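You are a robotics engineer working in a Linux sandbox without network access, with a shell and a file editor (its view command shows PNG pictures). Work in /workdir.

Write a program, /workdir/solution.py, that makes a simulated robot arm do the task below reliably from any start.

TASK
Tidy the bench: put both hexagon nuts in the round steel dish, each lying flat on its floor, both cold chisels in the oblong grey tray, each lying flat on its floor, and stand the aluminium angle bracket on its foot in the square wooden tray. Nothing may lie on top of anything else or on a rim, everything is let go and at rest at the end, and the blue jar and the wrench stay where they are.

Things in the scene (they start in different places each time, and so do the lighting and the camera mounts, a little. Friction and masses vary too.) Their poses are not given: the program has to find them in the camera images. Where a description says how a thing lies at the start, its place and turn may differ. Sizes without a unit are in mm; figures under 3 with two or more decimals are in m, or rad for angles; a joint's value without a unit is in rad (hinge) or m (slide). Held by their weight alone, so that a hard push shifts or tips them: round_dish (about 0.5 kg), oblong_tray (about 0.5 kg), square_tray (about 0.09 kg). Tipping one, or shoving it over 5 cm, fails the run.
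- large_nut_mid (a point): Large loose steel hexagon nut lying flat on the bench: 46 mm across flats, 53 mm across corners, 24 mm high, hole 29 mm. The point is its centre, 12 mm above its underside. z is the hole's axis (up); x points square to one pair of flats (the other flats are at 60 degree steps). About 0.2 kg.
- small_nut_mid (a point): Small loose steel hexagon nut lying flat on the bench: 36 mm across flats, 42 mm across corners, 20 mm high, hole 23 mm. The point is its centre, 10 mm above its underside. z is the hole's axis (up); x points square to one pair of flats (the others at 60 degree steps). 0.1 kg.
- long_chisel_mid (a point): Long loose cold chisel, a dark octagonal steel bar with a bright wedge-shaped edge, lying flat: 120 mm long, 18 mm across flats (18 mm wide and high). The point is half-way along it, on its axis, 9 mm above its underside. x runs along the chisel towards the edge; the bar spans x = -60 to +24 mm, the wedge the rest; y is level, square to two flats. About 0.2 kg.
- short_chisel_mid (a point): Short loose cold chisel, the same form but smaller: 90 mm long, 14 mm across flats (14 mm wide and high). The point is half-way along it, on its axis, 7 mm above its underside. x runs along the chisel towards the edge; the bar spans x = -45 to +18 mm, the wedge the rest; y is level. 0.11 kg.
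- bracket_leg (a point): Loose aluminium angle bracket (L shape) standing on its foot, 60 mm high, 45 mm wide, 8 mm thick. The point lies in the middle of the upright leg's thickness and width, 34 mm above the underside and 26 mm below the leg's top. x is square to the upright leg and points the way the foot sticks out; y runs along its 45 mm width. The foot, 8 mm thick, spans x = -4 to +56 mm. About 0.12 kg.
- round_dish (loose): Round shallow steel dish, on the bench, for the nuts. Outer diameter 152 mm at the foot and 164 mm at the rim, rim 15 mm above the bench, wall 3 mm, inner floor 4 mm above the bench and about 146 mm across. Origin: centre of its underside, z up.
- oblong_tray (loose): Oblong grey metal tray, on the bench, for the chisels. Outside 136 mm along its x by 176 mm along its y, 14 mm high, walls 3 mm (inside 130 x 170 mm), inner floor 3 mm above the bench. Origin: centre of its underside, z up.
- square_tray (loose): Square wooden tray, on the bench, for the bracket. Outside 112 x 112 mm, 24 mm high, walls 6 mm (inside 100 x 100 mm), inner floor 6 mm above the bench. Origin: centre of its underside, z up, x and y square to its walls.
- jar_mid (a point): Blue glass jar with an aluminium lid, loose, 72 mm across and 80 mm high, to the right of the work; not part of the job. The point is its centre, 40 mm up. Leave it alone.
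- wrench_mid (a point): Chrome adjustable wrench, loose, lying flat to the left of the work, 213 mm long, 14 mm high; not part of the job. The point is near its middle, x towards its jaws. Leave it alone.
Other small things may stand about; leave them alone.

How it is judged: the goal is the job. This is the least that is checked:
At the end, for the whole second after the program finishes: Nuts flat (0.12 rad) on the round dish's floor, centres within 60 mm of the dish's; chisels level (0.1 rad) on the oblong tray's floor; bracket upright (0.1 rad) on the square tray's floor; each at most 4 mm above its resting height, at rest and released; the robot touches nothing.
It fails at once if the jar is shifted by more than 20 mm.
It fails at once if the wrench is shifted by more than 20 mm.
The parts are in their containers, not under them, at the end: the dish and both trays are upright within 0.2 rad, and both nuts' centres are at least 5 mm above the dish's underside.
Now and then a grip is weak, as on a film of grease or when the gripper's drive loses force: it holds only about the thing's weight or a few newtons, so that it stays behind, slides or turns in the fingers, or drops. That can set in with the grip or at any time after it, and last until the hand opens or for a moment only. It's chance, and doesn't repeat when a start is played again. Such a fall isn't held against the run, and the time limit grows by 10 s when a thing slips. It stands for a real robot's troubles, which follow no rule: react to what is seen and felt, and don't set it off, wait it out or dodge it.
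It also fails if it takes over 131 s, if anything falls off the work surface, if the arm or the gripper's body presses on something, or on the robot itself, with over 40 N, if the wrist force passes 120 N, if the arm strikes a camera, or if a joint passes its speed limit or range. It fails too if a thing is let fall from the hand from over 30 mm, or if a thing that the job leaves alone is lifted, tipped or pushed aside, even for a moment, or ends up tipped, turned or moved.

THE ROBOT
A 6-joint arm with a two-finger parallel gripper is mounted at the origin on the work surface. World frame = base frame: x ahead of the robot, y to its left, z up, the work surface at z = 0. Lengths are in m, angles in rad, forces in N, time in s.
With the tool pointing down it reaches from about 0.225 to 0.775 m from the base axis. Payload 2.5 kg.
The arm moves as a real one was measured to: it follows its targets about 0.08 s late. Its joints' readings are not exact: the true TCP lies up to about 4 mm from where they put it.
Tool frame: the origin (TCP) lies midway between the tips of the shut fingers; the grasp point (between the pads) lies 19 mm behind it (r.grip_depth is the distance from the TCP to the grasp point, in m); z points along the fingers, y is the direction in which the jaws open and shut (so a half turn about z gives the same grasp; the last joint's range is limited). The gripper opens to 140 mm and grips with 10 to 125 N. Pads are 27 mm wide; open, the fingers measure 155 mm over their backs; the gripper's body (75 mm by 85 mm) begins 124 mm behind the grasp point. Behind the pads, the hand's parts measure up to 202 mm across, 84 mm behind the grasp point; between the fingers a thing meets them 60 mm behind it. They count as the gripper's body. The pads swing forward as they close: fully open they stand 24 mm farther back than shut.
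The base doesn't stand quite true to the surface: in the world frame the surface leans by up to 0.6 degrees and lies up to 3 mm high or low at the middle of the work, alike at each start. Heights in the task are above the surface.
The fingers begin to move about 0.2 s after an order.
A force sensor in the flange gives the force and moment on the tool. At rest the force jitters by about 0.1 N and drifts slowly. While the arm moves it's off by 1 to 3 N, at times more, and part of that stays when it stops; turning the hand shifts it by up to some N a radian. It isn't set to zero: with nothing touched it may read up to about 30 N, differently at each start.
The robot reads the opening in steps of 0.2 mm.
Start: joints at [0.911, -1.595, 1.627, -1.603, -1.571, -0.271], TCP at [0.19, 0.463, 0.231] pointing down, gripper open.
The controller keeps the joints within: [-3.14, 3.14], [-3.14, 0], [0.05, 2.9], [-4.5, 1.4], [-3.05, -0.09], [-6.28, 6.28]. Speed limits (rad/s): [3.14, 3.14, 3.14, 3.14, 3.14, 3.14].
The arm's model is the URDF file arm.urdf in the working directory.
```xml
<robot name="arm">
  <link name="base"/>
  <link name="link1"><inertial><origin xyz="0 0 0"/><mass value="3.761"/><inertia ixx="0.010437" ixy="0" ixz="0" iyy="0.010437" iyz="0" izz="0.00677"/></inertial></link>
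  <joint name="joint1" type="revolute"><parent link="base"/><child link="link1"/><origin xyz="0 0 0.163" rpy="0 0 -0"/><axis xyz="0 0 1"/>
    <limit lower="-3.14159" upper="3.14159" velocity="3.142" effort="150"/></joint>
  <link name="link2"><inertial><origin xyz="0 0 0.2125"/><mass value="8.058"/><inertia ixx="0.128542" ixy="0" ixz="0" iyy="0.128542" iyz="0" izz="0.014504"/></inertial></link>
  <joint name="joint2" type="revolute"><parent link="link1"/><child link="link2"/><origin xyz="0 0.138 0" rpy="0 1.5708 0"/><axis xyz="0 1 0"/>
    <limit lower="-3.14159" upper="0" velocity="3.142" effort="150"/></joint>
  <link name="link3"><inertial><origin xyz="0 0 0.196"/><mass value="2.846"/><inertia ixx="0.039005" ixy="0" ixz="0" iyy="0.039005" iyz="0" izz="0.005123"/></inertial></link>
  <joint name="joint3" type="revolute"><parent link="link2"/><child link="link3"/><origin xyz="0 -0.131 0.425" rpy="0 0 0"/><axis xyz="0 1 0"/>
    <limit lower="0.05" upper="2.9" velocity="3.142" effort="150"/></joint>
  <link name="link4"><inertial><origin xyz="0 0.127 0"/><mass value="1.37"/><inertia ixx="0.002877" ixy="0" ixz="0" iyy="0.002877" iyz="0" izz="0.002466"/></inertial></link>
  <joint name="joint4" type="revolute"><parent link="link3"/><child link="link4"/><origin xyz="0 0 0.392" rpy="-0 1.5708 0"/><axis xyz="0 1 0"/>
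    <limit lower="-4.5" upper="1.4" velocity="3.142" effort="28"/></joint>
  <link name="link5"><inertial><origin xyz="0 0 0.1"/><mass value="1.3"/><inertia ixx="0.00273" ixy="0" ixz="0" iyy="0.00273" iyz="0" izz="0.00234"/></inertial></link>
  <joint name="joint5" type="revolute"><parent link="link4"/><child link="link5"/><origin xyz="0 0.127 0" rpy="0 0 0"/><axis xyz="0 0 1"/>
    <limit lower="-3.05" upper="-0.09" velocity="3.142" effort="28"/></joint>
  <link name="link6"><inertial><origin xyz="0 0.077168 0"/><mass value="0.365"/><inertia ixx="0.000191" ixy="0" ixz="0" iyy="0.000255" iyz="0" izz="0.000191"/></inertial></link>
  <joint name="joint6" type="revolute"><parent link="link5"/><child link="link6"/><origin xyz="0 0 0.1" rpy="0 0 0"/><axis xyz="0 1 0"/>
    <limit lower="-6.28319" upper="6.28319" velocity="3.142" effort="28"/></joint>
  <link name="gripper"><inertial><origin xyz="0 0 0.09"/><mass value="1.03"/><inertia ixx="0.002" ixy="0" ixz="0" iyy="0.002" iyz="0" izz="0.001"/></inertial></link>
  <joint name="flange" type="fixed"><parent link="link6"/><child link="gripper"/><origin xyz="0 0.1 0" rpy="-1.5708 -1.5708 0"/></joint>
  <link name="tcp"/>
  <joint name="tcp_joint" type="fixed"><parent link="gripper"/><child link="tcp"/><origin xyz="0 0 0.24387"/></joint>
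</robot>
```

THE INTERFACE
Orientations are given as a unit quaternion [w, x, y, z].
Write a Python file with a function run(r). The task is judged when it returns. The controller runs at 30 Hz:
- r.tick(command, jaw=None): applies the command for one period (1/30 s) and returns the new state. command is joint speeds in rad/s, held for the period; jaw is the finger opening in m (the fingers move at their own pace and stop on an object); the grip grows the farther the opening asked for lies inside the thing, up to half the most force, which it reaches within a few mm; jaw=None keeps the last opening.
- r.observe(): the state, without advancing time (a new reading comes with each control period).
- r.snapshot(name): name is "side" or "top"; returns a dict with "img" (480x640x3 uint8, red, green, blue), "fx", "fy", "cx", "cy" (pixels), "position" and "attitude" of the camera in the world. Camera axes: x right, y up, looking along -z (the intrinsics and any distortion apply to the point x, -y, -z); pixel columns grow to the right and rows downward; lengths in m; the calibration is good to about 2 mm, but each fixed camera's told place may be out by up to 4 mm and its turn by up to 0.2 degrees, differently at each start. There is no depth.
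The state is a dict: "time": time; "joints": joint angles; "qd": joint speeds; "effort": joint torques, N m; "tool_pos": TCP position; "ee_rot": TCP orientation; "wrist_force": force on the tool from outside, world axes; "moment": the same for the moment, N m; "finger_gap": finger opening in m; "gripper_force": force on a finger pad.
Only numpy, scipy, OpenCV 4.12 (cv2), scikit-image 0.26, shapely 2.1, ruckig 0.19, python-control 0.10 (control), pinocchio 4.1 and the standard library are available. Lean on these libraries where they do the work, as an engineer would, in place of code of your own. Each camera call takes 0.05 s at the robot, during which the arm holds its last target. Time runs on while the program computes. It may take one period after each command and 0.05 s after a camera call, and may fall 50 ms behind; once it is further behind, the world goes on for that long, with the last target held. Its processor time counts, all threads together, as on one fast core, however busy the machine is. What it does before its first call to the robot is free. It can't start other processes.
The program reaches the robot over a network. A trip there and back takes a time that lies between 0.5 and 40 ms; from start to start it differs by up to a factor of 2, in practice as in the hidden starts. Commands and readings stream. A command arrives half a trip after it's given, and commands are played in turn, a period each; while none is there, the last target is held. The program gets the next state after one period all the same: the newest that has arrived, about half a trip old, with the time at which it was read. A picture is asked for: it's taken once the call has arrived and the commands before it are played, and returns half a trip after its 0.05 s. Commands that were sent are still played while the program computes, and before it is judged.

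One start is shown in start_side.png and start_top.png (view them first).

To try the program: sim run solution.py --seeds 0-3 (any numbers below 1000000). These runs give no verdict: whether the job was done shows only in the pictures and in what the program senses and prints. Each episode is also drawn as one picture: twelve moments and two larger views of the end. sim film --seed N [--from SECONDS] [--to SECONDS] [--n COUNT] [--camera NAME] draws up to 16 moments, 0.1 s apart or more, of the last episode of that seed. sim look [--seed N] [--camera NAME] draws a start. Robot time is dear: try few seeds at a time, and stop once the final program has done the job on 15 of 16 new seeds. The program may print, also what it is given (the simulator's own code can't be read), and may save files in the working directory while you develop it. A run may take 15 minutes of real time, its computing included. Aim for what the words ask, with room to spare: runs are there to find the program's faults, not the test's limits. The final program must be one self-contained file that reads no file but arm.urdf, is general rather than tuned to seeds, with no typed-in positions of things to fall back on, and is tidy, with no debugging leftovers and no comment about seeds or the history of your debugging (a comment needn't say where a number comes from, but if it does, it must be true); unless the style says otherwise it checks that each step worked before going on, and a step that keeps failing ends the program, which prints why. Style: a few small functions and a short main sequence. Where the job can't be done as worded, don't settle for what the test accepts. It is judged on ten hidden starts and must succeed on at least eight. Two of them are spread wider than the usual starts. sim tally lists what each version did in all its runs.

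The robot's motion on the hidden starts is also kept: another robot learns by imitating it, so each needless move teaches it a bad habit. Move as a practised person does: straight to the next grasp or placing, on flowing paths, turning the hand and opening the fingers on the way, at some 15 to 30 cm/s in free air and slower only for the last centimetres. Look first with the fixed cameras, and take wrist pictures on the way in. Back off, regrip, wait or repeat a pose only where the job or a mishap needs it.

```bash
cd /workdir; ls -la; sim --help; nproc
```

View /workdir/start_side.png

View /workdir/start_top.png

```text
total 808
drwxr-xr-x  3 agent agent   4096 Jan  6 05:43 .
drwxr-xr-x 23 root  root    4096 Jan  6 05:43 ..
-rw-r--r--  1 agent agent   2854 Jan  1  1970 arm.urdf
drwxr-xr-x  2 agent agent   4096 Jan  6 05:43 pics
-rw-r--r--  1 agent agent 399315 Jan  1  1970 start_side.png
-rw-r--r--  1 agent agent 406310 Jan  1  1970 start_top.png
usage: sim [-h] {run,look,film,tally} ...

positional arguments:
  {run,look,film,tally}

options:
  -h, --help            show this help message and exit
4
```

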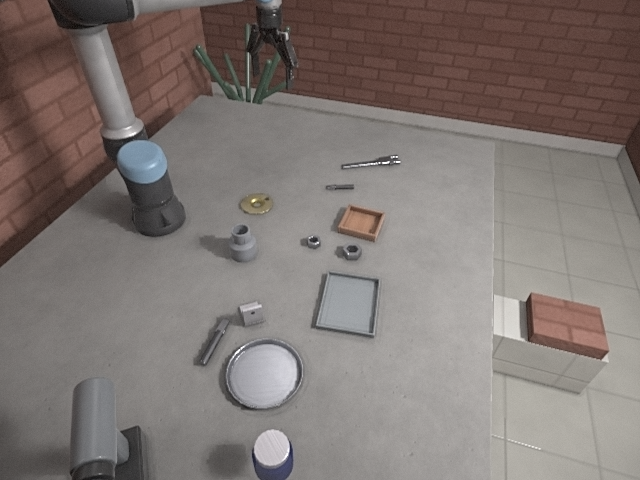

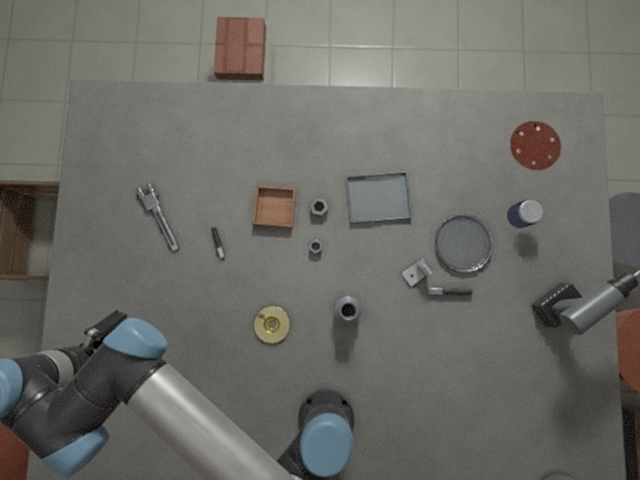

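```bash
cd /workdir; for c in run look film tally; do sim $c --help; done; ls pics; time sim look --seed 1; ls pics; python3 -c "import cv2,pinocchio,sys;print(sys.version)"; pip list 2>/dev/null
```

```text
usage: sim run [-h] [--seeds SEEDS] [--film] program

positional arguments:
  program

options:
  -h, --help     show this help message and exit
  --seeds SEEDS
  --film
usage: sim look [-h] [--seed SEED] [--camera CAMERA]

options:
  -h, --help       show this help message and exit
  --seed SEED
  --camera CAMERA
usage: sim film [-h] [--seed SEED] [--from START] [--to STOP] [--n N]
                [--camera CAMERA]

options:
  -h, --help       show this help message and exit
  --seed SEED
  --from START
  --to STOP
  --n N
  --camera CAMERA
usage: sim tally [-h] [program]

positional arguments:
  program

options:
  -h, --help  show this help message and exit
picture: /workdir/pics/look_1.png
look_1.png
3.13.15 (main, Aug  5 2026, 12:25:43) [GCC 15.3.0]

real	0m3.482s
user	0m0.047s
sys	0m0.015s
```

```bash
cd /workdir; mkdir -p data; cat > cap.py <<'E'
import pickle, time, numpy as np
def run(r):
    s=r.observe()
    d={'state':s,'top':[r.snapshot('top') for _ in range(3)],'side':[r.snapshot('side') for _ in range(3)]}
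    n='data/%d.pkl'%(time.time()*1000)
    pickle.dump(d,open(n,'wb'))
    print(n, s)
    for k in('top','side'): print({a:b for a,b in d[k][0].items() if a!='img'})
    print([a for a in dir(r) if not a.startswith('_')], r.grip_depth)
E
time sim run cap.py --seeds 0-1; ls data pics
```

View /workdir/pics/look_1.png

```text
seed 0: ran (1.6 s)
  peaks (forces smoothed over 0.04 s; joint_speed as a share of its limit): {'wrist_N': 0.02, 'joint_speed': 0.0}
  printed:
    data/1799215481097.pkl {'time': 0.0, 'joints': array([ 0.910692, -1.5945  ,  1.6272  , -1.6035  , -1.5708  , -0.271308]), 'qd': array([ 6.29198901e-04, -3.84419791e-04, -5.37007876e-04, -9.79514111e-04,
           -8.01512847e-04,  7.36688394e-05]), 'effort': array([-1.89293068e-02, -2.22765651e+01, -2.37241820e+01, -2.69802869e+00,
           -5.39376022e-03,  1.60880170e-02]), 'tool_pos': array([0.18954009, 0.46269105, 0.23119886]), 'ee_rot': array([1.16634929e-06, 8.30383903e-01, 5.57191685e-01, 2.32074281e-06]), 'wrist_force': array([ 2.91262806,  5.3640797 , -8.9699067 ]), 'moment': array([ 0.12923213, -0.16771149, -0.05688039]), 'gripper_force': 0.0, 'finger_gap': 0.139932}
    {'fx': 427.82881197646003, 'fy': 427.82881197646003, 'cx': 321.6408872246219, 'cy': 234.7460622519951, 'position': array([0.33926258, 0.01990221, 1.19908366]), 'attitude': array([ 0.71001184,  0.04583406, -0.05098475, -0.70084447])}
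    {'fx': 429.87992970173883, 'fy': 429.87992970173883, 'cx': 316.3061523537898, 'cy': 240.91527529871638, 'position': array([ 0.72342328, -0.78236431,  0.86305212]), 'attitude': array([0.91451083, 0.38285704, 0.05665864, 0.11781442])}
    ['MotionError', 'grip_depth', 'observe', 'snapshot', 'tick'] 0.0188
seed 1: ran (1.6 s)
  peaks (forces smoothed over 0.04 s; joint_speed as a share of its limit): {'wrist_N': 0.02, 'joint_speed': 0.0}
  printed:
    data/1799215479637.pkl {'time': 0.0, 'joints': array([ 0.910704, -1.5945  ,  1.6272  , -1.6035  , -1.5708  , -0.271296]), 'qd': array([-8.13207862e-05,  1.16447035e-04, -3.85466275e-04, -5.94652704e-04,
            1.17564166e-03,  9.70181517e-04]), 'effort': array([-1.01745818e-02, -2.23295048e+01, -2.37042007e+01, -2.69203320e+00,
            3.92183697e-02,  3.75346988e-02]), 'tool_pos': array([0.18953454, 0.46269333, 0.23119886]), 'ee_rot': array([1.16632144e-06, 8.30383903e-01, 5.57191685e-01, 2.32075681e-06]), 'wrist_force': array([ 0.73415431, -5.2805664 , -2.31751306]), 'moment': array([-0.04319192,  0.02982707, -0.0600092 ]), 'gripper_force': 0.0, 'finger_gap': 0.139932}
    {'fx': 427.82881197646003, 'fy': 427.82881197646003, 'cx': 321.6408872246219, 'cy': 234.7460622519951, 'position': array([0.34106095, 0.03969138, 1.18239792]), 'attitude': array([ 0.71110806,  0.0377196 , -0.06197866, -0.69932911])}
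    {'fx': 429.87992970173883, 'fy': 429.87992970173883, 'cx': 316.3061523537898, 'cy': 240.91527529871638, 'position': array([ 0.73983641, -0.78475672,  0.85861879]), 'attitude': array([0.90800217, 0.39129642, 0.06363284, 0.13553609])}
    ['MotionError', 'grip_depth', 'observe', 'snapshot', 'tick'] 0.0188
2 run
data:
1799215479637.pkl
1799215481097.pkl

pics:
look_1.png

real	0m6.774s
user	0m0.037s
sys	0m0.005s
```

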